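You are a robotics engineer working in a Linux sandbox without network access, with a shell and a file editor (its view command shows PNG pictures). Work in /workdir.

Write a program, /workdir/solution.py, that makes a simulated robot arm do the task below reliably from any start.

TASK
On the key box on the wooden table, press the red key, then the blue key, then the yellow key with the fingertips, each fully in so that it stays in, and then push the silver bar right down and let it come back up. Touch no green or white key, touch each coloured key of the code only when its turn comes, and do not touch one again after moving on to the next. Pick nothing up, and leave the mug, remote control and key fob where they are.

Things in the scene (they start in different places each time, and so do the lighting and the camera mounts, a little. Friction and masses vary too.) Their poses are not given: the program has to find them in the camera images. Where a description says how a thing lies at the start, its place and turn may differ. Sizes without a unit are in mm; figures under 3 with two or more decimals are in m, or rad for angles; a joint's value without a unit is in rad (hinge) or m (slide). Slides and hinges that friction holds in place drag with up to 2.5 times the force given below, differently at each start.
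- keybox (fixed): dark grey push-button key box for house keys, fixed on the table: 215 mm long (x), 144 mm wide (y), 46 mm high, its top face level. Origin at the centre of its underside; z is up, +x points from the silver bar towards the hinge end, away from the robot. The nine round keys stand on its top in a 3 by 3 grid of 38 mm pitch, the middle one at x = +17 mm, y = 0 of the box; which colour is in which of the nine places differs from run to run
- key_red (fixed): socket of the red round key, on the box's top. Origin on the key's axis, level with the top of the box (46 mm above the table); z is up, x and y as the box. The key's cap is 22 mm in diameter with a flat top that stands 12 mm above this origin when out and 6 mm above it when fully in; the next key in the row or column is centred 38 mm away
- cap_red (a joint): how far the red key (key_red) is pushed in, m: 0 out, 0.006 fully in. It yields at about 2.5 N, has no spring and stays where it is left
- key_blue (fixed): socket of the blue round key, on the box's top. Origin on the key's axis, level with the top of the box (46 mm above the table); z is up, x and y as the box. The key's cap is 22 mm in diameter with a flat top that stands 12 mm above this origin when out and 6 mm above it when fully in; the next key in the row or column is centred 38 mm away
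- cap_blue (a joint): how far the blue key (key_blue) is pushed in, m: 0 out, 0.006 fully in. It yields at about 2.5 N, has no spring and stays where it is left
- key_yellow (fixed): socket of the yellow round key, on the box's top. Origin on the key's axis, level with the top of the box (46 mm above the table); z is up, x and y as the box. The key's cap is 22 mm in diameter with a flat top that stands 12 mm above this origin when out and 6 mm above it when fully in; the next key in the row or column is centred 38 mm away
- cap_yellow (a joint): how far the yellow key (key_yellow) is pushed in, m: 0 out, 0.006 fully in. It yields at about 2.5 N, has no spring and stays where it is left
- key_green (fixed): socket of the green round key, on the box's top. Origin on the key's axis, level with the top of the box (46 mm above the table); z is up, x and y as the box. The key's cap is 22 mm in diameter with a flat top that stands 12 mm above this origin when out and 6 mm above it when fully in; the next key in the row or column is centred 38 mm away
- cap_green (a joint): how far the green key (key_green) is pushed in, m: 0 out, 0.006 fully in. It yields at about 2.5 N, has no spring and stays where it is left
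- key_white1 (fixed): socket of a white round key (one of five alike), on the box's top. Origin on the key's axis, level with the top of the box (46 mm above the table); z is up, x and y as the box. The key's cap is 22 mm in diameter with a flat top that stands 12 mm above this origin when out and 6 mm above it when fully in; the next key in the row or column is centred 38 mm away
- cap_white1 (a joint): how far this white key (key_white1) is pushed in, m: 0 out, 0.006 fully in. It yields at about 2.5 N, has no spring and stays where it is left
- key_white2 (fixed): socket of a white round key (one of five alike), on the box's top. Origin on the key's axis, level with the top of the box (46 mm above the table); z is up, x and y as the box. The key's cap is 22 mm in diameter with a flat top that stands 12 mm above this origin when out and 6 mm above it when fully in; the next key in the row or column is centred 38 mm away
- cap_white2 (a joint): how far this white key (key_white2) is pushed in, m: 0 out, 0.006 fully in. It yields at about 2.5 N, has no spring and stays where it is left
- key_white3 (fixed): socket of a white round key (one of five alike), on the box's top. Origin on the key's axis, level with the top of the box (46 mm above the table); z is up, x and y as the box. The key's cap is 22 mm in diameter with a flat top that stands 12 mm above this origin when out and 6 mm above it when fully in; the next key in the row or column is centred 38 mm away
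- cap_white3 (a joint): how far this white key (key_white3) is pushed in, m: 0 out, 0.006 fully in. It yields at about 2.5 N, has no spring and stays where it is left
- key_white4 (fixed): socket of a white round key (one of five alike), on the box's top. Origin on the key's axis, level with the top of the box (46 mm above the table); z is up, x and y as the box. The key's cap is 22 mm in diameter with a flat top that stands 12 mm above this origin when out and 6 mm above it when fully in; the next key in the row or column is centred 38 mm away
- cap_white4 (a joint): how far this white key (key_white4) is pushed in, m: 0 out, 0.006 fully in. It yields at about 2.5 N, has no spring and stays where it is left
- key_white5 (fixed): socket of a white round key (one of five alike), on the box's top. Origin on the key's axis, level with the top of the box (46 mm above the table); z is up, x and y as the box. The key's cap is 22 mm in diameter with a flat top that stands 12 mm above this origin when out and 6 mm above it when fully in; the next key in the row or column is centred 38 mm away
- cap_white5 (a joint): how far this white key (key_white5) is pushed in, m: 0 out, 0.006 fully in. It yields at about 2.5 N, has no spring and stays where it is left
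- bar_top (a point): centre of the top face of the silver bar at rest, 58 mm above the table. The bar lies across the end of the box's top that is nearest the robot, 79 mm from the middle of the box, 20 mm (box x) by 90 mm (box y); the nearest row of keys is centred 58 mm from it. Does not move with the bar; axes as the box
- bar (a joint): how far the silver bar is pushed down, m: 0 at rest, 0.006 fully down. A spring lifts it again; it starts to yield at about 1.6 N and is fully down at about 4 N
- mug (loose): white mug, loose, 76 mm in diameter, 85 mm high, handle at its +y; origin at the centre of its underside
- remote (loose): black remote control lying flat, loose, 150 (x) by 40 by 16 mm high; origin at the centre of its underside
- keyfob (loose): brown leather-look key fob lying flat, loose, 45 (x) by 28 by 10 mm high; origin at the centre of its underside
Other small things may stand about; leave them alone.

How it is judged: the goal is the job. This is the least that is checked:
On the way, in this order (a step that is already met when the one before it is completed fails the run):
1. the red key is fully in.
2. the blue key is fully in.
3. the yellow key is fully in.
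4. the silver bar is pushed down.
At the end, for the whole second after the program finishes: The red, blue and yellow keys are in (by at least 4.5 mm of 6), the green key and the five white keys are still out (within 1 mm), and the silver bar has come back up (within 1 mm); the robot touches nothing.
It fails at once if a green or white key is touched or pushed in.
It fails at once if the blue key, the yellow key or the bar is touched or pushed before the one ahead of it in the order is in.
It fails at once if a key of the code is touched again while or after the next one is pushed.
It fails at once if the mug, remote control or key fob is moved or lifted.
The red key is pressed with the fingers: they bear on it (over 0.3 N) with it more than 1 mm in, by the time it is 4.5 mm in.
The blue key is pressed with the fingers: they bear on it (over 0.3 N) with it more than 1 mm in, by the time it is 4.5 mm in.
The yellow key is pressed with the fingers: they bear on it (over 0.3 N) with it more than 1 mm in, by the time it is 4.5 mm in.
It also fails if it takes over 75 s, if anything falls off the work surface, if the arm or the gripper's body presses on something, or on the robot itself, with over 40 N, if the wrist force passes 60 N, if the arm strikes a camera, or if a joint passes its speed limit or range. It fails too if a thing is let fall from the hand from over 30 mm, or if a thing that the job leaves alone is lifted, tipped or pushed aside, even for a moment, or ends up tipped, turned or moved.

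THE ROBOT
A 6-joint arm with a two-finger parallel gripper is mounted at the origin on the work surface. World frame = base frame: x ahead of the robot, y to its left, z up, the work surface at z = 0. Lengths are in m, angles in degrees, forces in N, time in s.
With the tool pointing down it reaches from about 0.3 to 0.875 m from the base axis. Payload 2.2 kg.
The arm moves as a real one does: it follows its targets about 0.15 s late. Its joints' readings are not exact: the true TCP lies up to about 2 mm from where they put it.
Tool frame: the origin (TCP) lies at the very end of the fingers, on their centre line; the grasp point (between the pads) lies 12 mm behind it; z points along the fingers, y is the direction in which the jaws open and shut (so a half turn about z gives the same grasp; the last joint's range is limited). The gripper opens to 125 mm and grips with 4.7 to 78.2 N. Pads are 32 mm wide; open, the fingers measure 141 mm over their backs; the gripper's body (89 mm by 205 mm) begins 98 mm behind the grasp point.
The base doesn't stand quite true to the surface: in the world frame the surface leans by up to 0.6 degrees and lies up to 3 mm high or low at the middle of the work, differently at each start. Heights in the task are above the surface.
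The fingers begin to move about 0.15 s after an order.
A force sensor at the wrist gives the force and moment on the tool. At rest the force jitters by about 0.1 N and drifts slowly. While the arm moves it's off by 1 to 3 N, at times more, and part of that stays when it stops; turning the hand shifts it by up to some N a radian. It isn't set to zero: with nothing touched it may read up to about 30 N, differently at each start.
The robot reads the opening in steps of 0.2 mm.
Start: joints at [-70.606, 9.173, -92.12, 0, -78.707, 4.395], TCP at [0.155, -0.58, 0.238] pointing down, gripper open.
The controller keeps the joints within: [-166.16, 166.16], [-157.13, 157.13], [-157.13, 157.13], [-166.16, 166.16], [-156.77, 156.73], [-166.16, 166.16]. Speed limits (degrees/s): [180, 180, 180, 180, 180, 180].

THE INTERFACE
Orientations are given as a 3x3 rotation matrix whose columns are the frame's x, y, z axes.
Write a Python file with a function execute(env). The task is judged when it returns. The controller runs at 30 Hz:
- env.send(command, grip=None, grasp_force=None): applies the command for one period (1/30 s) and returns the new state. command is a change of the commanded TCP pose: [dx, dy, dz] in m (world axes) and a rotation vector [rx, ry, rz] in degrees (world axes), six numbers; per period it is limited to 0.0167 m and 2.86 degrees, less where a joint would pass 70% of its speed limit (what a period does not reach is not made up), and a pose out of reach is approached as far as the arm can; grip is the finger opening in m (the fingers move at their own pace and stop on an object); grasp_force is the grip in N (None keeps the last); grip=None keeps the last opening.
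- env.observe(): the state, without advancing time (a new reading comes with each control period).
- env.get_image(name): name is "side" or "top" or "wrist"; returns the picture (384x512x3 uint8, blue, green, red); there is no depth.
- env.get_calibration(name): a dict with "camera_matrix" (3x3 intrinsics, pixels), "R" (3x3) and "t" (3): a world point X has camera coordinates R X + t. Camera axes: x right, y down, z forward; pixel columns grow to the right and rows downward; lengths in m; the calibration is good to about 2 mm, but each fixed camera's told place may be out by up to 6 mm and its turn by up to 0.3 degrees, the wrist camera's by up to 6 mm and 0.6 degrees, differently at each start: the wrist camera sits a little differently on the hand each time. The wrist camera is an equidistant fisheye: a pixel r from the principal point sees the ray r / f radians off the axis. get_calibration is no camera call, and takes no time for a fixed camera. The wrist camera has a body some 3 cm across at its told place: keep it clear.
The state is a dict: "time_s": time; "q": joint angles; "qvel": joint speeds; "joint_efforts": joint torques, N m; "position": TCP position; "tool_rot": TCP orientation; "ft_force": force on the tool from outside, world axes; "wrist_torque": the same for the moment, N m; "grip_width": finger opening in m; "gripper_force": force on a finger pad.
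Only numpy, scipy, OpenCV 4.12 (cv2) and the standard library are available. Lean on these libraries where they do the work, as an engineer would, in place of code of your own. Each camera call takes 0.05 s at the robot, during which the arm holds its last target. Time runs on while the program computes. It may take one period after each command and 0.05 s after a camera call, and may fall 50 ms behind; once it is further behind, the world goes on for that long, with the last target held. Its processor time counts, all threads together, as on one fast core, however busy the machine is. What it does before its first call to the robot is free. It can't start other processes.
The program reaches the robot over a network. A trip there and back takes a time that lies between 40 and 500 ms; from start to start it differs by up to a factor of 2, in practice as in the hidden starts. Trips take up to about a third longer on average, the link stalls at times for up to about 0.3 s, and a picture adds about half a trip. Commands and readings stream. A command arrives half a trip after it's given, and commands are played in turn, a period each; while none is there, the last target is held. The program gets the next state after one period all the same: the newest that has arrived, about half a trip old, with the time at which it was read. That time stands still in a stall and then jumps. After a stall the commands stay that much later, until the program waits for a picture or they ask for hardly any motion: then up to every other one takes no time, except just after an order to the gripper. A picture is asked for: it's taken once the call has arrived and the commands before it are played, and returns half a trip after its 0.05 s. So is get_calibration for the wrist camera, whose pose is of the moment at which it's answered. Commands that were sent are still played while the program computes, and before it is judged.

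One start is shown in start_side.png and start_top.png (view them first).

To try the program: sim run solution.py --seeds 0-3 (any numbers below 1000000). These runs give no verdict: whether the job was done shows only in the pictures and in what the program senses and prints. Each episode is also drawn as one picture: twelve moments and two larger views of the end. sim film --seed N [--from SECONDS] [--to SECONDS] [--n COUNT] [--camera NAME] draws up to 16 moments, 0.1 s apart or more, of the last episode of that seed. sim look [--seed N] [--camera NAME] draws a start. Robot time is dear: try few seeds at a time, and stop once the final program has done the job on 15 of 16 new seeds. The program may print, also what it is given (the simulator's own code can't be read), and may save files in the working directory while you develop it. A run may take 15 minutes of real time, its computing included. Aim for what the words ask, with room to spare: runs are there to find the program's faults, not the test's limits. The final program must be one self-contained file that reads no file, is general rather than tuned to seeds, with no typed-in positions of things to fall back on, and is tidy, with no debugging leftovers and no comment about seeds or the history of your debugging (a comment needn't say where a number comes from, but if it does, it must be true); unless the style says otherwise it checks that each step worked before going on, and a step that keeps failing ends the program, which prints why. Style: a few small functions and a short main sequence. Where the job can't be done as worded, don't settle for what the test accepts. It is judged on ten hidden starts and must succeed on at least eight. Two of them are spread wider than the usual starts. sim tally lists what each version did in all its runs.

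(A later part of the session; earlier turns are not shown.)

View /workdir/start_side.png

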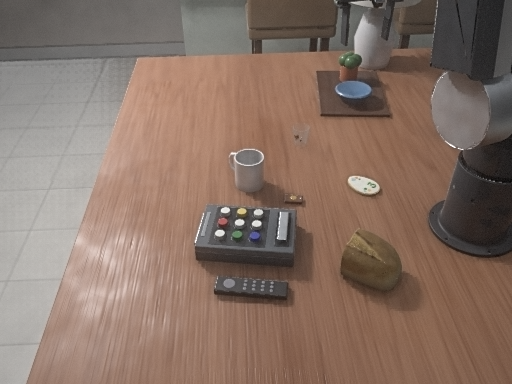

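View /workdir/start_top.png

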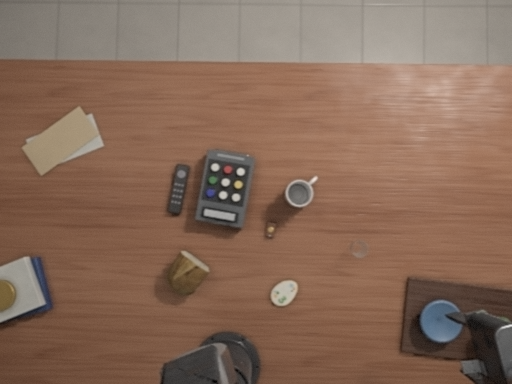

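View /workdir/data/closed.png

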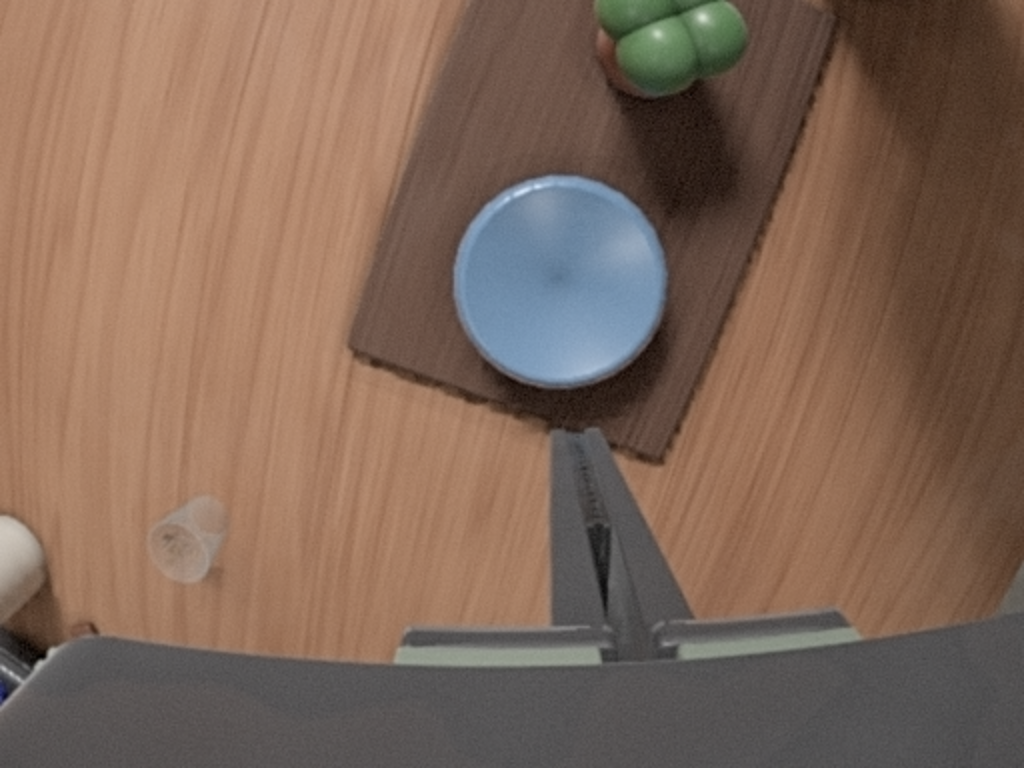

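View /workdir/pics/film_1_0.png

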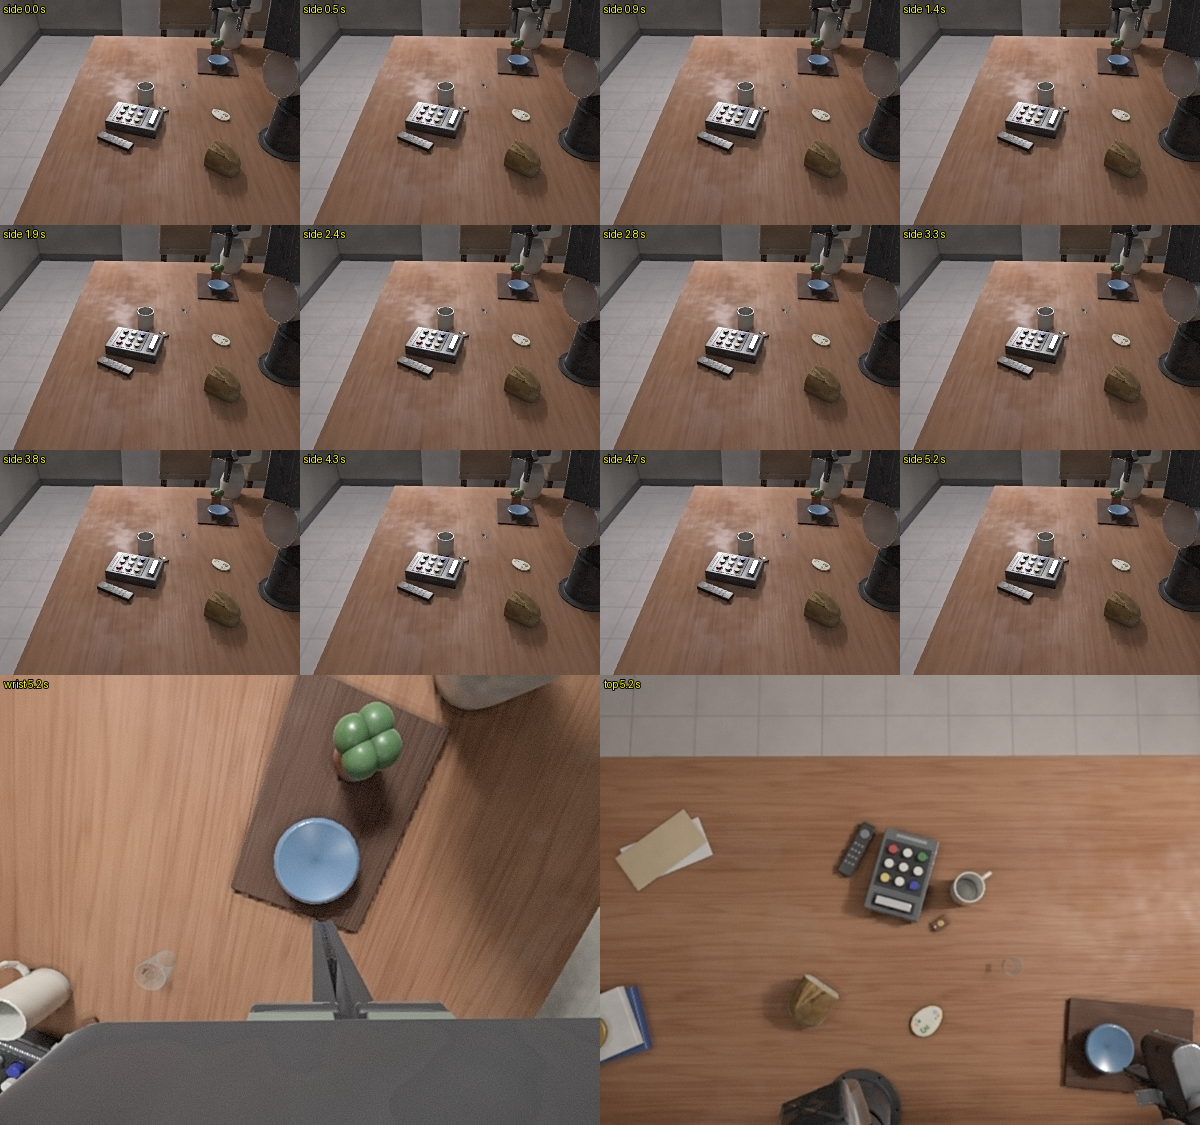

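```bash
cd /workdir; for s in $(seq 8 39); do sim look --seed $s --camera top; done | tail -1
cat > base.py <<'E'
import cv2
import numpy as np
from scipy.optimize import least_squares, linear_sum_assignment
from scipy.spatial.transform import Rotation

RATE = 30
KEYS = np.array([[x, y, 0.0] for x in (-0.038, 0, 0.038) for y in (-0.038, 0, 0.038)])
BAR = np.array([-0.096, 0.0, 0.0])
KEY_RADIUS = 0.011
KEY_HEIGHT = 0.058

def turn(yaw):
    return Rotation.from_euler("z", yaw, degrees=True)

def pointing_down(yaw):
    return turn(yaw) * Rotation.from_euler("x", 180, degrees=True)

def project(points, calib, fisheye):
    rays = points @ calib["R"].T + calib["t"]
    plane = rays[..., :2] / rays[..., 2:]
    if fisheye:
        r = np.linalg.norm(plane, axis=-1, keepdims=True) + 1e-12
        plane = plane * np.arctan(r) / r
    K = calib["camera_matrix"]
    return plane @ K[:2, :2].T + K[:2, 2]

def square(half, step):
    n = round(half / step)
    x, y = np.mgrid[-n:n + 1, -n:n + 1] * step
    return np.dstack([x, y, np.zeros_like(x)])

def sample(image, pixels):
    return cv2.remap(image, pixels.astype(np.float32), None, cv2.INTER_LINEAR, borderMode=cv2.BORDER_REPLICATE)

def match_panel(plan, step, yaws):
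    value = np.sqrt(plan.max(axis=2).astype(np.float32))
    best = (-1,)
    for yaw in yaws:
        local = square(0.075, step) @ turn(yaw).as_matrix()
        d = np.linalg.norm(local[:, :, None] - KEYS, axis=3).min(axis=2)
        t = cv2.GaussianBlur((d < KEY_RADIUS).astype(np.float32), (0, 0), 0.8)
        mask = (np.abs(local).max(axis=2) < 0.056).astype(np.float32)
        sc = np.nan_to_num(cv2.matchTemplate(value, t, cv2.TM_CCOEFF_NORMED, mask=mask), posinf=0)
        sc[sc>1]=0
        i = np.unravel_index(sc.argmax(), sc.shape)
        best = max(best, (sc[i], yaw, tuple(np.add(i, len(t) // 2))))
    return best

def find_box(image, calib):
    ground = square(0.45, 0.003) + [0.55, 0, KEY_HEIGHT]
    score, yaw, cell = match_panel(sample(image, project(ground, calib, False)), 0.003, range(-45, 45, 3))
    return score, yaw, ground[cell]

class Arm:
    def __init__(self, env):
        self.env = env
        self.state = env.observe()
        self.position = np.array(self.state["position"])
        self.rotation = Rotation.from_matrix(self.state["tool_rot"])
        self.log=[]
    def step(self, shift=(0, 0, 0), spin=(0, 0, 0)):
        self.state = self.env.send([*shift, *spin], grip=0.0, grasp_force=30)
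        self.position = self.position + shift
        self.rotation = Rotation.from_rotvec(spin, degrees=True) * self.rotation
        self.log.append((self.position, self.state))
    def move(self, position, rotation=None, speed=0.25):
        shift = position - self.position
        spin = np.zeros(3) if rotation is None else (rotation * self.rotation.inv()).as_rotvec(degrees=True)
        seconds = max(np.linalg.norm(shift) / speed, np.linalg.norm(spin) / 50, 0.4)
        n = int(np.ceil(seconds * RATE))
        for share in np.diff(-np.cos(np.linspace(0, np.pi, n + 1))) / 2:
            self.step(shift * share, spin * share)
    def wait(self,s):
        for _ in range(int(s*RATE)): self.step()
E
cat > t1.py <<'E'
from base import *
import pickle,time
c=pickle.load(open('data/p0.pkl','rb'))['top'][1]
out=[]
for i in list(range(1,9))+list(range(11,43)):
    im=cv2.imread(f'pics/look_{i}.png');t=time.process_time()
    s,y,p=find_box(im,c);print(i,round(s,2),y,p.round(3),round(time.process_time()-t,2))
    g=square(.13,.0015)@turn(y).as_matrix().T+p
    out.append(sample(im,project(g,c,False)))
cv2.imwrite('m.png',np.vstack([np.hstack(out[i*8:i*8+8]) for i in range(5)]))
E
python3 t1.py
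```

View /workdir/m.png

```text
picture: /workdir/pics/look_42.png
1 0.92 -15 [ 0.613 -0.108  0.058] 0.64
2 0.89 15 [0.625 0.18  0.058] 0.63
3 0.91 3 [ 0.571 -0.057  0.058] 0.62
4 0.9 12 [ 0.652 -0.165  0.058] 0.61
5 0.89 -6 [0.517 0.051 0.058] 0.61
6 0.91 -9 [ 0.652 -0.027  0.058] 0.61
7 0.89 3 [ 0.607 -0.003  0.058] 0.6
8 0.9 -24 [0.517 0.045 0.058] 0.63
11 0.91 -9 [0.556 0.117 0.058] 0.63
12 0.91 18 [ 0.643 -0.096  0.058] 0.61
13 0.92 -30 [ 0.664 -0.153  0.058] 0.61
14 0.9 -3 [ 0.586 -0.021  0.058] 0.61
15 0.92 -15 [0.601 0.126 0.058] 0.62
16 0.89 -18 [0.547 0.135 0.058] 0.6
17 0.91 9 [0.553 0.063 0.058] 0.59
18 0.9 -30 [ 0.541 -0.018  0.058] 0.6
19 0.89 -15 [0.637 0.063 0.058] 0.59
20 0.91 -3 [ 0.658 -0.027  0.058] 0.6
21 0.91 -6 [0.634 0.03  0.058] 0.6
22 0.9 -21 [0.61  0.006 0.058] 0.6
23 0.89 -6 [0.667 0.018 0.058] 0.59
24 0.9 -42 [ 0.652 -0.093  0.058] 0.6
25 0.9 24 [ 0.589 -0.057  0.058] 0.6
26 0.92 -12 [0.529 0.069 0.058] 0.6
27 0.9 18 [ 0.637 -0.027  0.058] 0.6
28 0.91 -18 [ 0.673 -0.144  0.058] 0.57
29 0.93 9 [0.574 0.006 0.058] 0.58
30 0.92 -15 [ 0.61  -0.18   0.058] 0.58
31 0.9 -15 [ 0.529 -0.021  0.058] 0.59
32 0.91 -27 [ 0.661 -0.138  0.058] 0.59
33 0.89 12 [0.655 0.09  0.058] 0.6
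34 0.92 9 [ 0.58  -0.051  0.058] 0.6
35 0.91 15 [0.631 0.09  0.058] 0.59
36 0.92 3 [0.562 0.084 0.058] 0.6
37 0.88 -21 [0.553 0.015 0.058] 0.6
38 0.9 33 [ 0.655 -0.015  0.058] 0.61
39 0.92 18 [0.649 0.033 0.058] 0.61
40 0.91 21 [0.595 0.102 0.058] 0.6
41 0.89 -18 [ 0.61  -0.186  0.058] 0.61
42 0.9 3 [ 0.613 -0.024  0.058] 0.59
```

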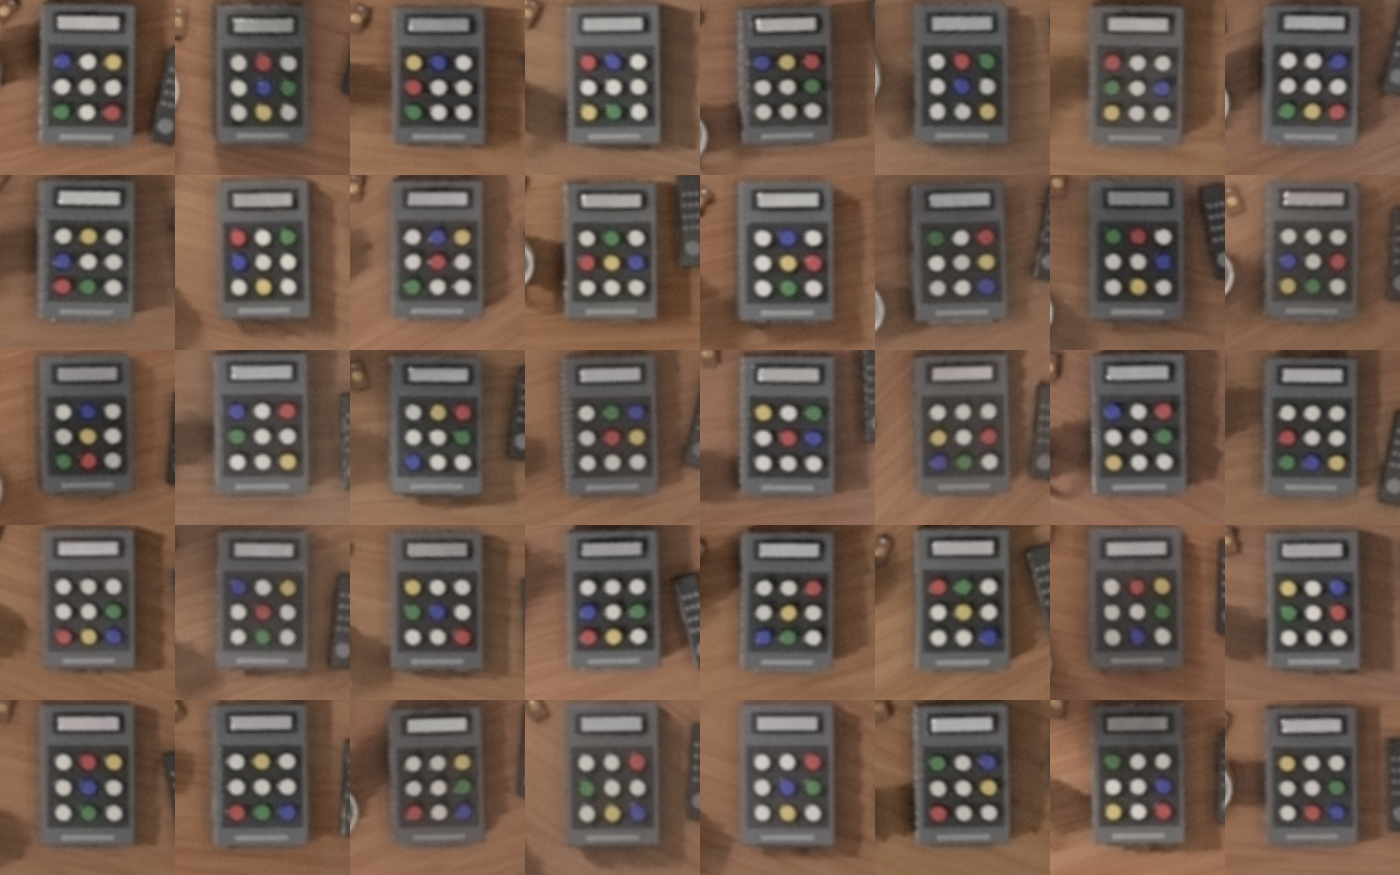

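```bash
cd /workdir; cat base.py > probe1.py; cat >> probe1.py <<'E'
import pickle
def execute(env):
    np.set_printoptions(precision=4,suppress=True)
    arm=Arm(env)
    top=(env.get_image("top"),env.get_calibration("top"))
    s,yaw,p=find_box(*top); print(s,yaw,p)
    views=[]
    for i,a in enumerate((-60,60,yaw)):
        g=p+turn(a).apply([-0.075,-0.012,0.07])
        if i==0: arm.move(g+[0,0,0.12],pointing_down(a))
        arm.move(g,pointing_down(a)); arm.wait(0.5)
        views.append((env.get_image("wrist"),env.get_calibration("wrist"),env.observe()))
        st=views[-1][2]; print(st["time_s"],st["position"]-g,(Rotation.from_matrix(st["tool_rot"])*arm.rotation.inv()).as_rotvec(degrees=True))
        arm.wait(0.7); st=arm.state;print('  ',st["time_s"],st["position"]-g)
    pickle.dump((top,yaw,p,views,arm.log),open(f"data/p1_{int(p[1]*1000)}.pkl","wb"))
E
sim run probe1.py --seeds 0-1; python3 -c "
import pickle,glob,cv2,numpy as np
cv2.imwrite('m.png',np.vstack([np.hstack([v[0] for v in pickle.load(open(f,'rb'))[3]]) for f in sorted(glob.glob('data/p1_*'))]))"
```

View /workdir/m.png

```text
seed 0: ran (14.67 s, 0.69 s of it while the program computed)
  peaks (forces smoothed over 0.04 s; joint_speed as a share of its limit): {'wrist_N': 3.36, 'joint_speed': 0.48}
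  printed:
    0.9159687 -15 [ 0.613 -0.108  0.058]
    5.125 [ 0.0011 -0.0059  0.0093] [-0.8617 -0.4338  0.0283]
       5.825 [ 0.001  -0.0058  0.0091]
    9.225 [ 0.0009 -0.0057  0.0087] [ 0.7869 -0.4902  0.0209]
       9.9417 [ 0.001  -0.0057  0.009 ]
    12.4833 [ 0.001  -0.0057  0.0092] [-0.2997 -0.8973  0.0217]
       13.1833 [ 0.001  -0.0057  0.009 ]
seed 1: ran (14.65 s, 0.69 s of it while the program computed)
  peaks (forces smoothed over 0.04 s; joint_speed as a share of its limit): {'wrist_N': 3.4, 'joint_speed': 0.48}
  printed:
    0.8759639 15 [0.625 0.201 0.058]
    6.0 [-0.0003 -0.0009  0.0048] [-0.3717 -0.1589  0.0376]
       6.7 [-0.0005 -0.001   0.0041]
    9.9833 [-0.0004 -0.0009  0.004 ] [ 0.2883 -0.3048  0.031 ]
       10.6833 [-0.0006 -0.001   0.004 ]
    12.4833 [-0.0005 -0.001   0.0042] [ 0.0108 -0.4086  0.0213]
       13.1667 [-0.0006 -0.001   0.004 ]
seed 0 drawn, picture: /workdir/pics/film_3_0.png
seed 1 drawn, picture: /workdir/pics/film_3_1.png
2 run
```

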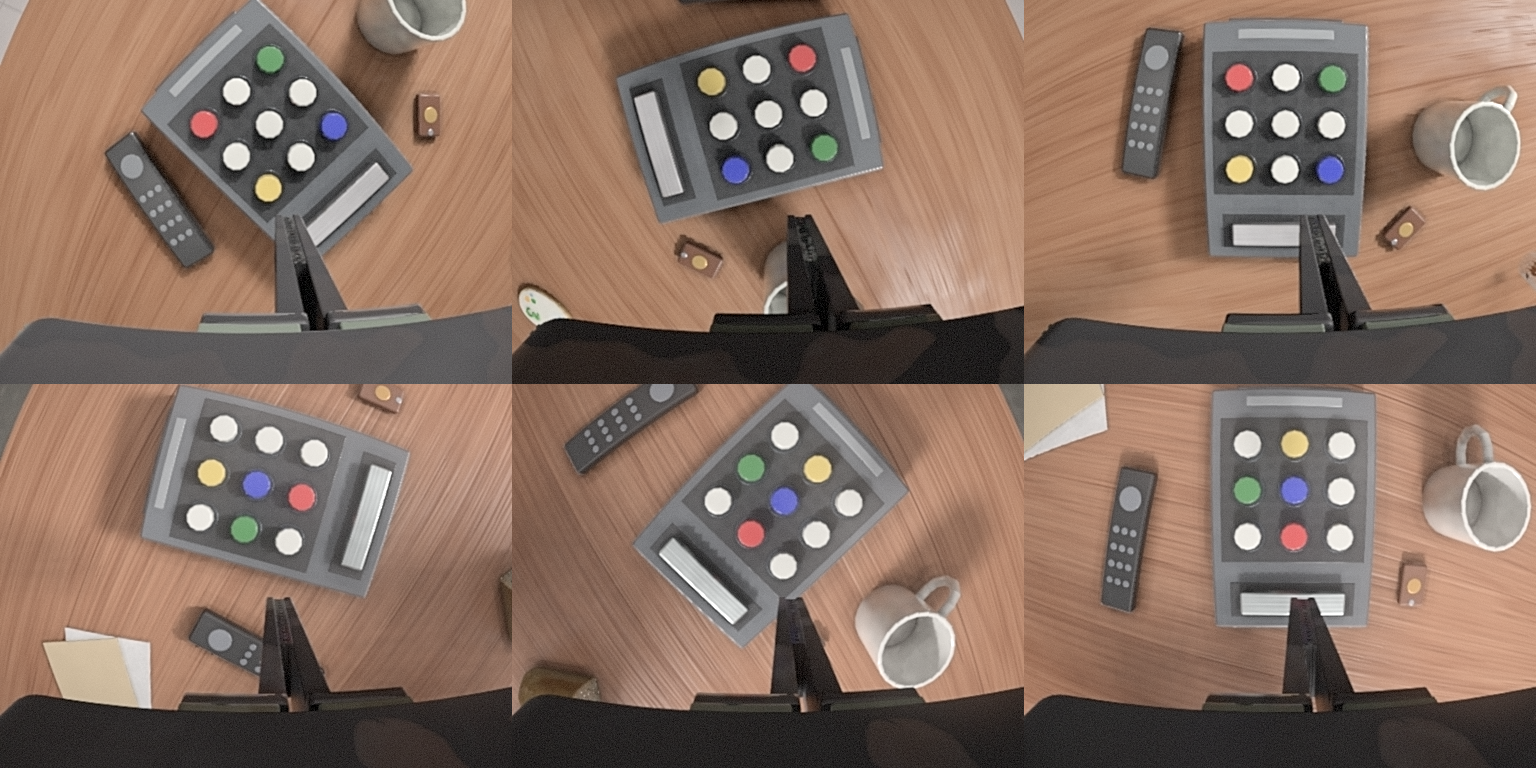

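```bash
cd /workdir; cat > solution.py <<'E'
"""Enter the code red, blue, yellow on the key box, then push its silver bar.

The top camera finds the box roughly. Wrist pictures at three turns of the hand
give its exact pose and the key colours. The shut fingertips then press each
key, feeling for its end stop with the wrist force sensor.
"""
from collections import namedtuple

import cv2
import numpy as np
from scipy.optimize import least_squares, linear_sum_assignment
from scipy.spatial.transform import Rotation

RATE = 30
UP = np.array([0.0, 0.0, 1.0])
TRIES = 3

# The panel frame has the box's axes and its origin on top of the middle key.
KEYS = 0.038 * np.array([[x, y, 0.0] for x in (-1, 0, 1) for y in (-1, 0, 1)])
BAR = np.array([-0.096, 0.0, 0.0])
KEY_RADIUS = 0.011
KEY_HEIGHT = 0.058
STROKE = 0.006

CODE = ("red", "blue", "yellow")
HUES = {"red": 0, "yellow": 50, "green": 130, "blue": 235}

Panel = namedtuple("Panel", "centre yaw")
View = namedtuple("View", "pixels colours calib")


class Failure(Exception):
    """A step did not work, so the job cannot go on."""


# ---------------------------------------------------------------- geometry

def turn(yaw):
    return Rotation.from_euler("z", yaw, degrees=True)


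def pointing_down(yaw):
    return turn(yaw) * Rotation.from_euler("x", 180, degrees=True)


def to_world(panel, points):
    return points @ turn(panel.yaw).as_matrix().T + panel.centre


def square(half, step):
    """Level square grid of points about the origin."""
    n = round(half / step)
    x, y = np.mgrid[-n:n + 1, -n:n + 1] * step
    return np.dstack([x, y, np.zeros_like(x)])


def project(points, calib, fisheye=False):
    """Pixels at which a camera sees world points."""
    rays = points @ calib["R"].T + calib["t"]
    plane = rays[..., :2] / rays[..., 2:]
    if fisheye:
        r = np.linalg.norm(plane, axis=-1, keepdims=True) + 1e-12
        plane = plane * np.arctan(r) / r
    matrix = calib["camera_matrix"]
    return plane @ matrix[:2, :2].T + matrix[:2, 2]


# ------------------------------------------------------------------ vision

def sample(image, pixels):
    return cv2.remap(image, pixels.astype(np.float32), None, cv2.INTER_LINEAR,
                     borderMode=cv2.BORDER_REPLICATE)


def brightness(image):
    """Grey picture in which keys of every colour stand out from the dark box."""
    return np.sqrt(image.max(axis=2).astype(np.float32))


def best_match(plan, template):
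    """Correlation at the template's best place, and the cell under its middle."""
    scores = cv2.matchTemplate(plan, template.astype(np.float32), cv2.TM_CCOEFF_NORMED)
    _, score, _, (column, row) = cv2.minMaxLoc(scores)
    return score, (row + len(template) // 2, column + len(template) // 2)


def draw_keys(centres, half, step):
    """Template of bright, soft-edged key caps on a dark ground."""
    distance = np.linalg.norm(square(half, step)[:, :, None] - centres, axis=3).min(axis=2)
    return np.clip((KEY_RADIUS - distance) / (3 * step) + 0.5, 0, 1)


def bar_contrast(grey, calib, panel):
    """How much brighter the bar's place is than the box on either side of it."""
    lines = np.array([[[x, y, 0] for y in np.linspace(-0.035, 0.035, 15)]
                      for x in (-0.017, 0, 0.017)])
    near, bar, far = sample(grey, project(to_world(panel, BAR + lines), calib)).mean(axis=1)
    return bar - max(near, far)


def find_panel(image, calib):
    """Rough pose of the panel in a top picture, or None."""
    step = 0.003
    grey = brightness(image)
    within_reach = square(0.5, step) + [0.5, 0, KEY_HEIGHT]
    plan = sample(grey, project(within_reach, calib))
    (score, cell), yaw = max((best_match(plan, draw_keys(turn(yaw).apply(KEYS), 0.054, step)), yaw)
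                             for yaw in range(-45, 45, 3))
    print("top score", score)
    if score < 0.6:
        return None
    # The grid looks the same after a quarter turn; the bar tells them apart.
    return max((Panel(within_reach[cell], yaw + quarter) for quarter in (-90, 0, 90)),
               key=lambda panel: bar_contrast(grey, calib, panel))


def find_keys(image, calib, panel):
    """Pixels and colours of the nine keys in a wrist picture, or None."""
    grey = brightness(image)

    def search(centre, keys, size, margin, step):
        area = to_world(Panel(centre, panel.yaw), square(size + margin, step))
        plan = sample(grey, project(area, calib, fisheye=True))
        score, cell = best_match(plan, draw_keys(keys, size, step))
        return score, area[cell]

    _, centre = search(panel.centre, KEYS, 0.054, 0.03, 0.001)
    scores, places = zip(*(search(key, np.zeros((1, 3)), 0.016, 0.008, 0.00025)
                           for key in to_world(Panel(centre, panel.yaw), KEYS)))
    print("key scores", min(scores))
    if min(scores) < 0.7:
        return None
    caps = [sample(image, project(place + square(0.006, 0.001), calib, fisheye=True))
            for place in places]
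    return View(project(np.array(places), calib, fisheye=True), np.median(caps, axis=(1, 2)), calib)


def fit_panel(views, rough):
    """Fit the panel's pose together with the error of the wrist camera's mount."""
    def residuals(x):
        centre, yaw, lean, shift, twist = x[:3], x[3], x[4:6], x[6:9], x[9:]
        keys = to_world(Panel(centre, yaw), Rotation.from_rotvec([*lean, 0]).apply(KEYS))
        fix = Rotation.from_rotvec(twist).as_matrix()
        errors = [lean / 0.006, shift / 0.003, twist / 0.006, [(centre[2] - KEY_HEIGHT) / 0.002]]
        for pixels, _, calib in views:
            fixed = dict(calib, R=fix @ calib["R"], t=fix @ calib["t"] + shift)
            errors.append((project(keys, fixed, fisheye=True) - pixels).ravel() / 0.5)
        return np.concatenate(errors)

    fit = least_squares(residuals, [*rough.centre, rough.yaw, *np.zeros(8)], x_scale="jac")
    print("fit", np.round(fit.x, 4), np.sqrt(np.mean(fit.fun ** 2)))
    if np.sqrt(np.mean(fit.fun ** 2)) > 3:
        raise Failure("the wrist pictures disagree about where the keys are")
    return Panel(fit.x[:3], fit.x[3])


def name_keys(views):
    """Index into KEYS of each coloured key."""
    colours = np.median([view.colours for view in views], axis=0)
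    whites = np.argsort(colours.min(axis=1) / colours.max(axis=1))[-5:]
    balanced = (colours / colours[whites].mean(axis=0)).astype(np.float32)
    hue, saturation, _ = cv2.cvtColor(balanced[None], cv2.COLOR_BGR2HSV)[0].T
    mismatch = np.abs((hue - np.array([*HUES.values()])[:, None] + 180) % 360 - 180)
    mismatch[:, whites] = 180
    names, keys = linear_sum_assignment(mismatch)
    print("hue", hue[keys].round(), saturation[keys].round(2), saturation[whites].max())
    if mismatch[names, keys].max() > 25 or saturation[keys].min() < 0.15:
        raise Failure("the colours of the keys cannot be told apart")
    return dict(zip(HUES, keys))
E
cat > t2.py <<'E'
from solution import *
import pickle,glob,time
np.set_printoptions(precision=4,suppress=True,linewidth=150)
for f in sorted(glob.glob('data/p1_*')):
    top,yaw,p,views,log=pickle.load(open(f,'rb'))
    t=time.process_time();r=find_panel(*top);print(r,time.process_time()-t)
    vs=[find_keys(v[0],v[1],r) for v in views];print(time.process_time()-t)
    print(fit_panel(vs,r),name_keys(vs),time.process_time()-t)
    for a in ((0,1),(0,2),(1,2)): fit_panel([vs[i] for i in a],r)
    for v in views:
        c,s=v[1:];R=s['tool_rot'];print(R.T@(-c["R"].T@c["t"]-s["position"]))
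    print(log[0][1]['time_s'],log[0][1]['position'],log[0][0])
    for c,s in log[-45:]: print(s['time_s'],(s['position']-c)*1000,np.abs(s['qvel']).max().round(2),s['ft_force'])
c=pickle.load(open('data/p0.pkl','rb'))['top'][1]
for i in list(range(1,9))+list(range(11,43)):
    im=cv2.imread(f'pics/look_{i}.png');p=find_panel(im,c);print(i,p,[round(float(bar_contrast(brightness(im),c,Panel(p.centre,p.yaw+q))),1) for q in (-90,0,90)])
E
python3 t2.py
```

```text
top score 0.9028881192207336
Panel(centre=array([ 0.614, -0.108,  0.058]), yaw=-15) 0.07648095999999982
key scores 0.8948412537574768
key scores 0.9068560600280762
key scores 0.904404878616333
0.24404879699999982
fit [  0.608   -0.1091   0.059  -15.65    -0.001   -0.0006   0.0017   0.0046  -0.0012  -0.0041   0.0018   0.0004] 0.4819844375498253
hue [359.  46. 127. 236.] [0.51 0.4  0.32 0.57] 0.0027526745
Panel(centre=array([ 0.608 , -0.1091,  0.059 ]), yaw=np.float64(-15.650012562409861)) {'red': np.int64(8), 'yellow': np.int64(2), 'green': np.int64(6), 'blue': np.int64(0)} 0.2527353939999999
fit [  0.6079  -0.1091   0.059  -15.6642  -0.0009  -0.0004   0.0018   0.0045  -0.0012  -0.0044   0.0018   0.0005] 0.3995545566129241
fit [  0.6076  -0.1086   0.0589 -15.6344  -0.0005  -0.0003   0.0018   0.004   -0.0011  -0.0037   0.0021   0.0005] 0.3478073185123623
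fit [  0.6083  -0.1092   0.0591 -15.6472  -0.0005  -0.0004   0.0015   0.0046  -0.0015  -0.0048   0.0018   0.0005] 0.3689730896140597
[ 0.0804 -0.0145 -0.2047]
[ 0.0803 -0.0145 -0.2047]
[ 0.0804 -0.0145 -0.2047]
0.95 [ 0.1543 -0.5737  0.2292] [ 0.1545 -0.5736  0.2294]
11.1917 [ 15.1178 -28.671   10.9321] 80.23 [ -5.7096   3.1372 -13.5513]
11.225 [ 14.3892 -27.4328  10.967 ] 78.44 [ -4.3858   3.2027 -12.8008]
11.275 [ 12.882  -24.9079  10.9995] 75.13 [ -5.0507   3.1546 -11.9726]
11.3083 [ 12.0869 -23.5306  11.0307] 72.34 [ -4.4998   2.0991 -12.3756]
11.3417 [ 11.2044 -22.1131  11.0482] 69.24 [ -4.4148   3.6066 -13.1947]
11.3667 [ 10.6118 -21.1126  11.0775] 66.97 [ -4.3498   3.1254 -13.0802]
11.4 [  9.6381 -19.5235  11.0903] 63.24 [ -3.7972   3.2944 -13.4907]
11.4167 [  9.227  -18.7983  11.1211] 61.25 [ -4.0013   2.6102 -14.4047]
11.45 [  8.1295 -16.9705  11.1358] 57.19 [ -3.8254   3.5282 -14.2142]
11.4917 [  6.8168 -14.8059  11.1308] 51.7 [ -3.8954   4.9782 -14.7285]
11.525 [  5.8683 -13.2512  11.1646] 47.1 [ -3.9039   4.2584 -13.8246]
11.5667 [  4.8168 -11.5165  11.1758] 40.91 [ -3.9818   5.0465 -12.8789]
11.6083 [ 3.9117 -9.9907 11.1782] 34.42 [ -3.9381   4.485  -12.7055]
11.6417 [ 3.2929 -9.0071 11.2018] 29.05 [ -3.3084   4.407  -11.5099]
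11.675 [ 2.7839 -8.136  11.2115] 23.68 [ -3.372    4.4473 -12.3536]
11.7083 [ 2.3842 -7.4744 11.2214] 18.15 [ -3.37     4.9353 -12.5327]
11.7333 [ 2.1518 -7.0811 11.2156] 14.49 [ -2.4496   4.7586 -12.5709]
11.7667 [ 1.9794 -6.7807 11.2039] 10.26 [ -3.2827   4.7903 -12.6582]
11.7833 [ 1.9348 -6.6834 11.1533] 8.66 [ -2.7774   4.8011 -12.5554]
11.8083 [ 1.9163 -6.6506 11.06  ] 6.52 [ -3.0714   4.9795 -12.6516]
11.875 [ 1.655  -6.4475 10.5555] 3.09 [ -3.1615   4.7164 -13.1759]
11.9083 [ 1.445  -6.3392 10.3086] 2.24 [ -2.7285   4.9781 -12.715 ]
11.9333 [ 1.3238 -6.2658 10.1973] 1.64 [ -2.5726   4.8983 -12.9037]
11.9667 [ 1.3107 -6.2106 10.1219] 1.0 [ -2.8551   5.1955 -13.0687]
12.5167 [ 1.0126 -5.7157  9.1537] 0.09 [ -2.8075   5.2408 -13.0246]
12.5167 [ 1.0126 -5.7157  9.1537] 0.09 [ -2.8075   5.2408 -13.0246]
12.55 [ 1.017  -5.7045  9.145 ] 0.13 [ -2.8928   5.1817 -12.7182]
12.5917 [ 1.0281 -5.6861  9.1241] 0.2 [ -3.0369   5.2844 -12.9065]
12.625 [ 1.0195 -5.6962  9.1047] 0.21 [ -2.8499   5.1703 -12.7596]
12.6833 [ 0.9885 -5.7094  9.0822] 0.09 [ -2.8573   5.1935 -12.9245]
12.7167 [ 0.9996 -5.6849  9.0691] 0.08 [ -2.9509   5.2688 -13.0068]
12.75 [ 0.9902 -5.7005  9.0589] 0.15 [ -3.0195   5.1122 -12.7232]
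12.7833 [ 0.9981 -5.693   9.0632] 0.11 [ -2.9463   5.1823 -12.714 ]
12.8167 [ 0.9878 -5.7162  9.0607] 0.07 [ -2.8975   5.1595 -12.968 ]
12.825 [ 0.9958 -5.713   9.069 ] 0.1 [ -2.8319   5.2375 -12.8443]
12.8583 [ 0.9819 -5.7044  9.0592] 0.16 [ -2.9212   5.1689 -12.9196]
12.9167 [ 0.9871 -5.6866  9.0362] 0.12 [ -2.9349   5.1419 -12.8809]
12.95 [ 0.9956 -5.6959  9.0768] 0.12 [ -3.0064   5.2133 -12.8771]
12.9833 [ 0.985  -5.7201  9.0548] 0.18 [ -2.9465   5.2446 -12.7109]
13.0083 [ 1.0061 -5.7152  9.0652] 0.08 [ -2.7379   5.0962 -12.739 ]
13.0417 [ 1.0055 -5.7009  9.0772] 0.13 [ -2.8872   5.2572 -12.6807]
13.075 [ 0.993  -5.6911  9.0457] 0.07 [ -2.8054   5.1759 -13.0154]
13.1083 [ 1.0023 -5.7048  9.0759] 0.09 [ -2.8171   5.2415 -12.9003]
13.15 [ 1.0181 -5.7051  9.0765] 0.1 [ -2.7477   5.1409 -12.8103]
13.1833 [ 0.9937 -5.7075  9.0484] 0.16 [ -2.8942   5.265  -12.8513]
top score 0.8998042345046997
Panel(centre=array([0.626, 0.201, 0.058]), yaw=15) 0.06458216900000013
key scores 0.9499178528785706
key scores 0.9520514011383057
key scores 0.9513837695121765
0.22330372100000018
fit [ 0.6318  0.1923  0.0577 14.6025  0.0002  0.0016 -0.0021  0.0027  0.0014 -0.0045 -0.0023 -0.0006] 0.6592429834274817
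hue [358.  45. 124. 237.] [0.48 0.37 0.31 0.48] 0.0032306854
Panel(centre=array([0.6318, 0.1923, 0.0577]), yaw=np.float64(14.60252809655042)) {'red': np.int64(1), 'yellow': np.int64(7), 'green': np.int64(5), 'blue': np.int64(4)} 0.230771587
fit [ 0.6318  0.1921  0.0576 14.5894  0.0001  0.0012 -0.002   0.0029  0.0016 -0.0043 -0.0023 -0.0005] 0.3072357444685411
fit [ 0.6314  0.1927  0.0577 14.6243  0.      0.0008 -0.0021  0.0024  0.0013 -0.0036 -0.0019 -0.0004] 0.2906956792249371
fit [ 0.6329  0.1922  0.0578 14.6174  0.0003  0.0011 -0.0025  0.0034  0.0013 -0.0047 -0.0035 -0.0008] 0.3424295832650552
[ 0.0804 -0.0145 -0.2046]
[ 0.0803 -0.0145 -0.2047]
[ 0.0804 -0.0146 -0.2047]
0.8917 [ 0.1559 -0.5786  0.2345] [ 0.156  -0.5784  0.2345]
11.3167 [ 18.5286 -20.977    4.1154] 76.13 [-0.0315  3.5446 -2.6033]
11.3417 [ 18.7216 -21.1919   4.1209] 78.65 [ 0.2014  2.4086 -2.801 ]
11.375 [ 18.1435 -20.5916   4.1577] 81.2 [ 0.8804  1.2384 -2.2779]
11.3833 [ 19.034  -21.411    4.1656] 81.69 [ 0.3622  0.5503 -2.4955]
11.4167 [ 17.9084 -20.2712   4.2161] 82.7 [ 1.5241  1.3565 -4.492 ]
11.4833 [ 14.1751 -16.6714   4.3071] 81.02 [ 0.7383  0.9331 -3.9484]
11.5167 [ 12.599  -15.1112   4.3475] 78.41 [ 1.2639 -0.5359 -3.5388]
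11.5417 [ 11.3425 -13.9062   4.3767] 75.89 [-0.1865 -0.4771 -2.4791]
11.575 [  9.3879 -11.969    4.439 ] 71.28 [ 0.4952  0.4292 -2.8949]
11.6167 [ 6.9306 -9.6348  4.44  ] 64.6 [-0.1308  0.0213 -3.3973]
11.65 [ 5.163  -7.9427  4.4914] 57.93 [ 0.9208 -0.6457 -2.9257]
11.675 [ 3.9707 -6.764   4.5021] 52.57 [ 0.7411 -0.6441 -3.567 ]
11.7083 [ 2.5722 -5.4121  4.5366] 44.62 [ 1.3209 -0.7066 -3.4322]
11.75 [ 1.1396 -4.0373  4.5595] 33.99 [ 1.5944 -0.332  -2.822 ]
11.7833 [ 0.3044 -3.2021  4.5796] 25.49 [ 2.0955  0.3657 -3.5031]
11.8167 [-0.3129 -2.6145  4.5794] 18.46 [ 1.7777  0.3363 -2.9789]
11.85 [-0.6784 -2.2783  4.5817] 13.27 [ 1.1903 -0.2235 -2.4034]
11.8667 [-0.7644 -2.1654  4.5892] 10.96 [ 1.2835 -0.1585 -2.6393]
11.9 [-0.7621 -2.0594  4.5584] 7.57 [ 1.7271 -0.085  -2.573 ]
11.9417 [-0.6541 -1.9405  4.5007] 4.63 [ 2.15   -0.5965 -2.9656]
11.9667 [-0.6248 -1.9023  4.4396] 3.51 [ 2.3242 -0.7704 -3.0505]
12.0 [-0.6197 -1.8098  4.382 ] 2.4 [ 2.329  -0.8351 -3.4228]
12.0417 [-0.6498 -1.7162  4.3124] 1.56 [ 2.3013 -0.5343 -3.0891]
12.0833 [-0.5583 -1.5985  4.3534] 1.03 [ 2.2097 -0.5677 -3.3651]
12.525 [-0.5661 -0.9958  4.2348] 0.23 [ 1.942  -0.5332 -2.9313]
12.5583 [-0.5256 -0.9588  4.2855] 0.16 [ 2.0904 -0.4595 -3.0428]
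12.5833 [-0.5525 -0.9507  4.2454] 0.09 [ 2.0062 -0.3606 -3.137 ]
12.5917 [-0.5535 -0.9662  4.2291] 0.09 [ 2.0307 -0.168  -2.9254]
12.625 [-0.5487 -0.9623  4.247 ] 0.09 [ 1.9891 -0.3988 -2.9722]
12.6917 [-0.5162 -0.9655  4.266 ] 0.09 [ 1.8837 -0.3104 -2.7917]
12.725 [-0.5407 -0.9513  4.2635] 0.07 [ 1.9387 -0.4346 -3.0346]
12.725 [-0.5407 -0.9513  4.2635] 0.07 [ 1.9387 -0.4346 -3.0346]
12.7583 [-0.5408 -0.9473  4.2416] 0.06 [ 1.943  -0.2817 -2.9918]
12.825 [-0.514  -0.9556  4.2507] 0.07 [ 1.8579 -0.2557 -2.9063]
12.85 [-0.5299 -0.9646  4.2342] 0.09 [ 2.0684 -0.2893 -2.8309]
12.8917 [-0.5361 -0.9616  4.2309] 0.08 [ 2.0045 -0.5058 -3.0442]
12.925 [-0.524  -0.9438  4.2546] 0.14 [ 1.952  -0.5654 -2.9189]
12.9583 [-0.5463 -0.9526  4.2403] 0.12 [ 1.9687 -0.4784 -2.9104]
12.9833 [-0.5337 -0.96    4.2342] 0.12 [ 2.0185 -0.4398 -3.0601]
13.0167 [-0.4925 -0.9227  4.2669] 0.11 [ 1.916  -0.579  -2.9006]
13.05 [-0.5113 -0.9349  4.1887] 0.16 [ 1.8441 -0.3917 -2.7829]
13.0833 [-0.5484 -0.9556  4.1313] 0.15 [ 1.8311 -0.225  -2.9244]
13.125 [-0.6176 -0.9602  4.0518] 0.11 [ 2.0323 -0.2133 -2.8424]
13.1583 [-0.5915 -0.9513  4.0507] 0.12 [ 1.7736 -0.4627 -2.983 ]
13.1667 [-0.5849 -0.9938  4.0367] 0.18 [ 1.8821 -0.1609 -2.8388]
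top score 0.9037438631057739
1 Panel(centre=array([ 0.614, -0.108,  0.058]), yaw=-15) [-0.1, 4.0, 0.2]
top score 0.8826487064361572
2 Panel(centre=array([0.626, 0.183, 0.058]), yaw=15) [0.5, 3.6, -0.2]
top score 0.9110323786735535
3 Panel(centre=array([ 0.572, -0.057,  0.058]), yaw=3) [-0.2, 3.2, -0.0]
top score 0.8999543190002441
4 Panel(centre=array([ 0.65 , -0.165,  0.058]), yaw=12) [-0.3, 3.0, 0.2]
top score 0.8965455889701843
5 Panel(centre=array([0.515, 0.051, 0.058]), yaw=-6) [-0.3, 3.8, -0.2]
top score 0.9347492456436157
6 Panel(centre=array([ 0.65 , -0.027,  0.058]), yaw=-9) [-0.7, 3.5, 0.0]
top score 0.9154918789863586
7 Panel(centre=array([ 0.608, -0.003,  0.058]), yaw=3) [-0.7, 3.9, 0.2]
top score 0.8988613486289978
8 Panel(centre=array([0.515, 0.045, 0.058]), yaw=-24) [0.0, 4.3, 0.2]
top score 0.9040784239768982
11 Panel(centre=array([0.554, 0.117, 0.058]), yaw=-9) [-0.3, 4.6, -0.2]
top score 0.8965303301811218
12 Panel(centre=array([ 0.641, -0.096,  0.058]), yaw=18) [-1.6, 2.7, -0.1]
top score 0.8732169270515442
13 Panel(centre=array([ 0.665, -0.153,  0.058]), yaw=-30) [-1.5, 3.5, 0.2]
top score 0.9092934131622314
14 Panel(centre=array([ 0.587, -0.021,  0.058]), yaw=-3) [-0.7, 3.4, 0.1]
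top score 0.9300005435943604
15 Panel(centre=array([0.602, 0.126, 0.058]), yaw=-15) [-0.8, 3.9, -0.2]
top score 0.8760113716125488
16 Panel(centre=array([0.548, 0.135, 0.058]), yaw=-18) [0.2, 3.6, -0.6]
top score 0.9176629185676575
17 Panel(centre=array([0.551, 0.063, 0.058]), yaw=9) [0.5, 2.6, -0.2]
top score 0.860759973526001
18 Panel(centre=array([ 0.539, -0.018,  0.058]), yaw=-30) [0.5, 2.7, 0.2]
top score 0.8991908431053162
19 Panel(centre=array([0.635, 0.063, 0.058]), yaw=-15) [-0.2, 2.6, -0.2]
top score 0.9268043637275696
20 Panel(centre=array([ 0.656, -0.027,  0.058]), yaw=-3) [0.2, 3.6, -0.1]
top score 0.9074720740318298
21 Panel(centre=array([0.635, 0.03 , 0.058]), yaw=-6) [-0.2, 4.0, 0.0]
top score 0.8893396258354187
22 Panel(centre=array([0.611, 0.006, 0.058]), yaw=-21) [0.3, 3.8, 0.4]
top score 0.924207329750061
23 Panel(centre=array([0.668, 0.018, 0.058]), yaw=-6) [0.6, 4.0, -0.1]
top score 0.8736207485198975
24 Panel(centre=array([ 0.653, -0.093,  0.058]), yaw=-42) [0.7, 3.7, -0.1]
top score 0.88609778881073
25 Panel(centre=array([ 0.587, -0.057,  0.058]), yaw=24) [-0.3, 4.1, -0.2]
top score 0.9167831540107727
26 Panel(centre=array([0.53 , 0.069, 0.058]), yaw=-12) [0.5, 3.9, 0.1]
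top score 0.8983566761016846
27 Panel(centre=array([ 0.635, -0.027,  0.058]), yaw=18) [-0.9, 3.8, -0.3]
top score 0.8839672207832336
28 Panel(centre=array([ 0.674, -0.144,  0.058]), yaw=-18) [-0.3, 3.7, -0.2]
top score 0.9130513072013855
29 Panel(centre=array([0.575, 0.006, 0.058]), yaw=9) [-1.2, 3.0, 0.0]
top score 0.8961800932884216
30 Panel(centre=array([ 0.611, -0.18 ,  0.058]), yaw=-15) [-0.7, 3.2, 0.3]
top score 0.9070529341697693
31 Panel(centre=array([ 0.53 , -0.021,  0.058]), yaw=-15) [-0.5, 4.5, 0.4]
top score 0.8975319266319275
32 Panel(centre=array([ 0.662, -0.138,  0.058]), yaw=-27) [-0.2, 3.6, 0.1]
top score 0.8942399024963379
33 Panel(centre=array([0.653, 0.09 , 0.058]), yaw=12) [0.3, 3.6, -0.3]
top score 0.9107644557952881
34 Panel(centre=array([ 0.581, -0.051,  0.058]), yaw=9) [-0.3, 3.3, 0.1]
top score 0.9016660451889038
35 Panel(centre=array([0.632, 0.09 , 0.058]), yaw=15) [-0.7, 4.2, -0.1]
top score 0.9096686244010925
36 Panel(centre=array([0.563, 0.084, 0.058]), yaw=3) [-0.4, 3.5, 0.4]
top score 0.8887696862220764
37 Panel(centre=array([0.554, 0.015, 0.058]), yaw=-21) [-0.9, 4.7, 0.4]
top score 0.8954970240592957
38 Panel(centre=array([ 0.656, -0.015,  0.058]), yaw=33) [0.6, 3.8, -0.1]
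top score 0.9129259586334229
39 Panel(centre=array([0.65 , 0.033, 0.058]), yaw=18) [-1.2, 3.4, -0.1]
top score 0.897808313369751
40 Panel(centre=array([0.596, 0.102, 0.058]), yaw=24) [-0.1, 4.4, -0.4]
top score 0.8795120716094971
41 Panel(centre=array([ 0.608, -0.186,  0.058]), yaw=-18) [0.6, 2.9, 0.1]
top score 0.9224935173988342
42 Panel(centre=array([ 0.614, -0.024,  0.058]), yaw=3) [0.4, 4.1, 0.4]
```

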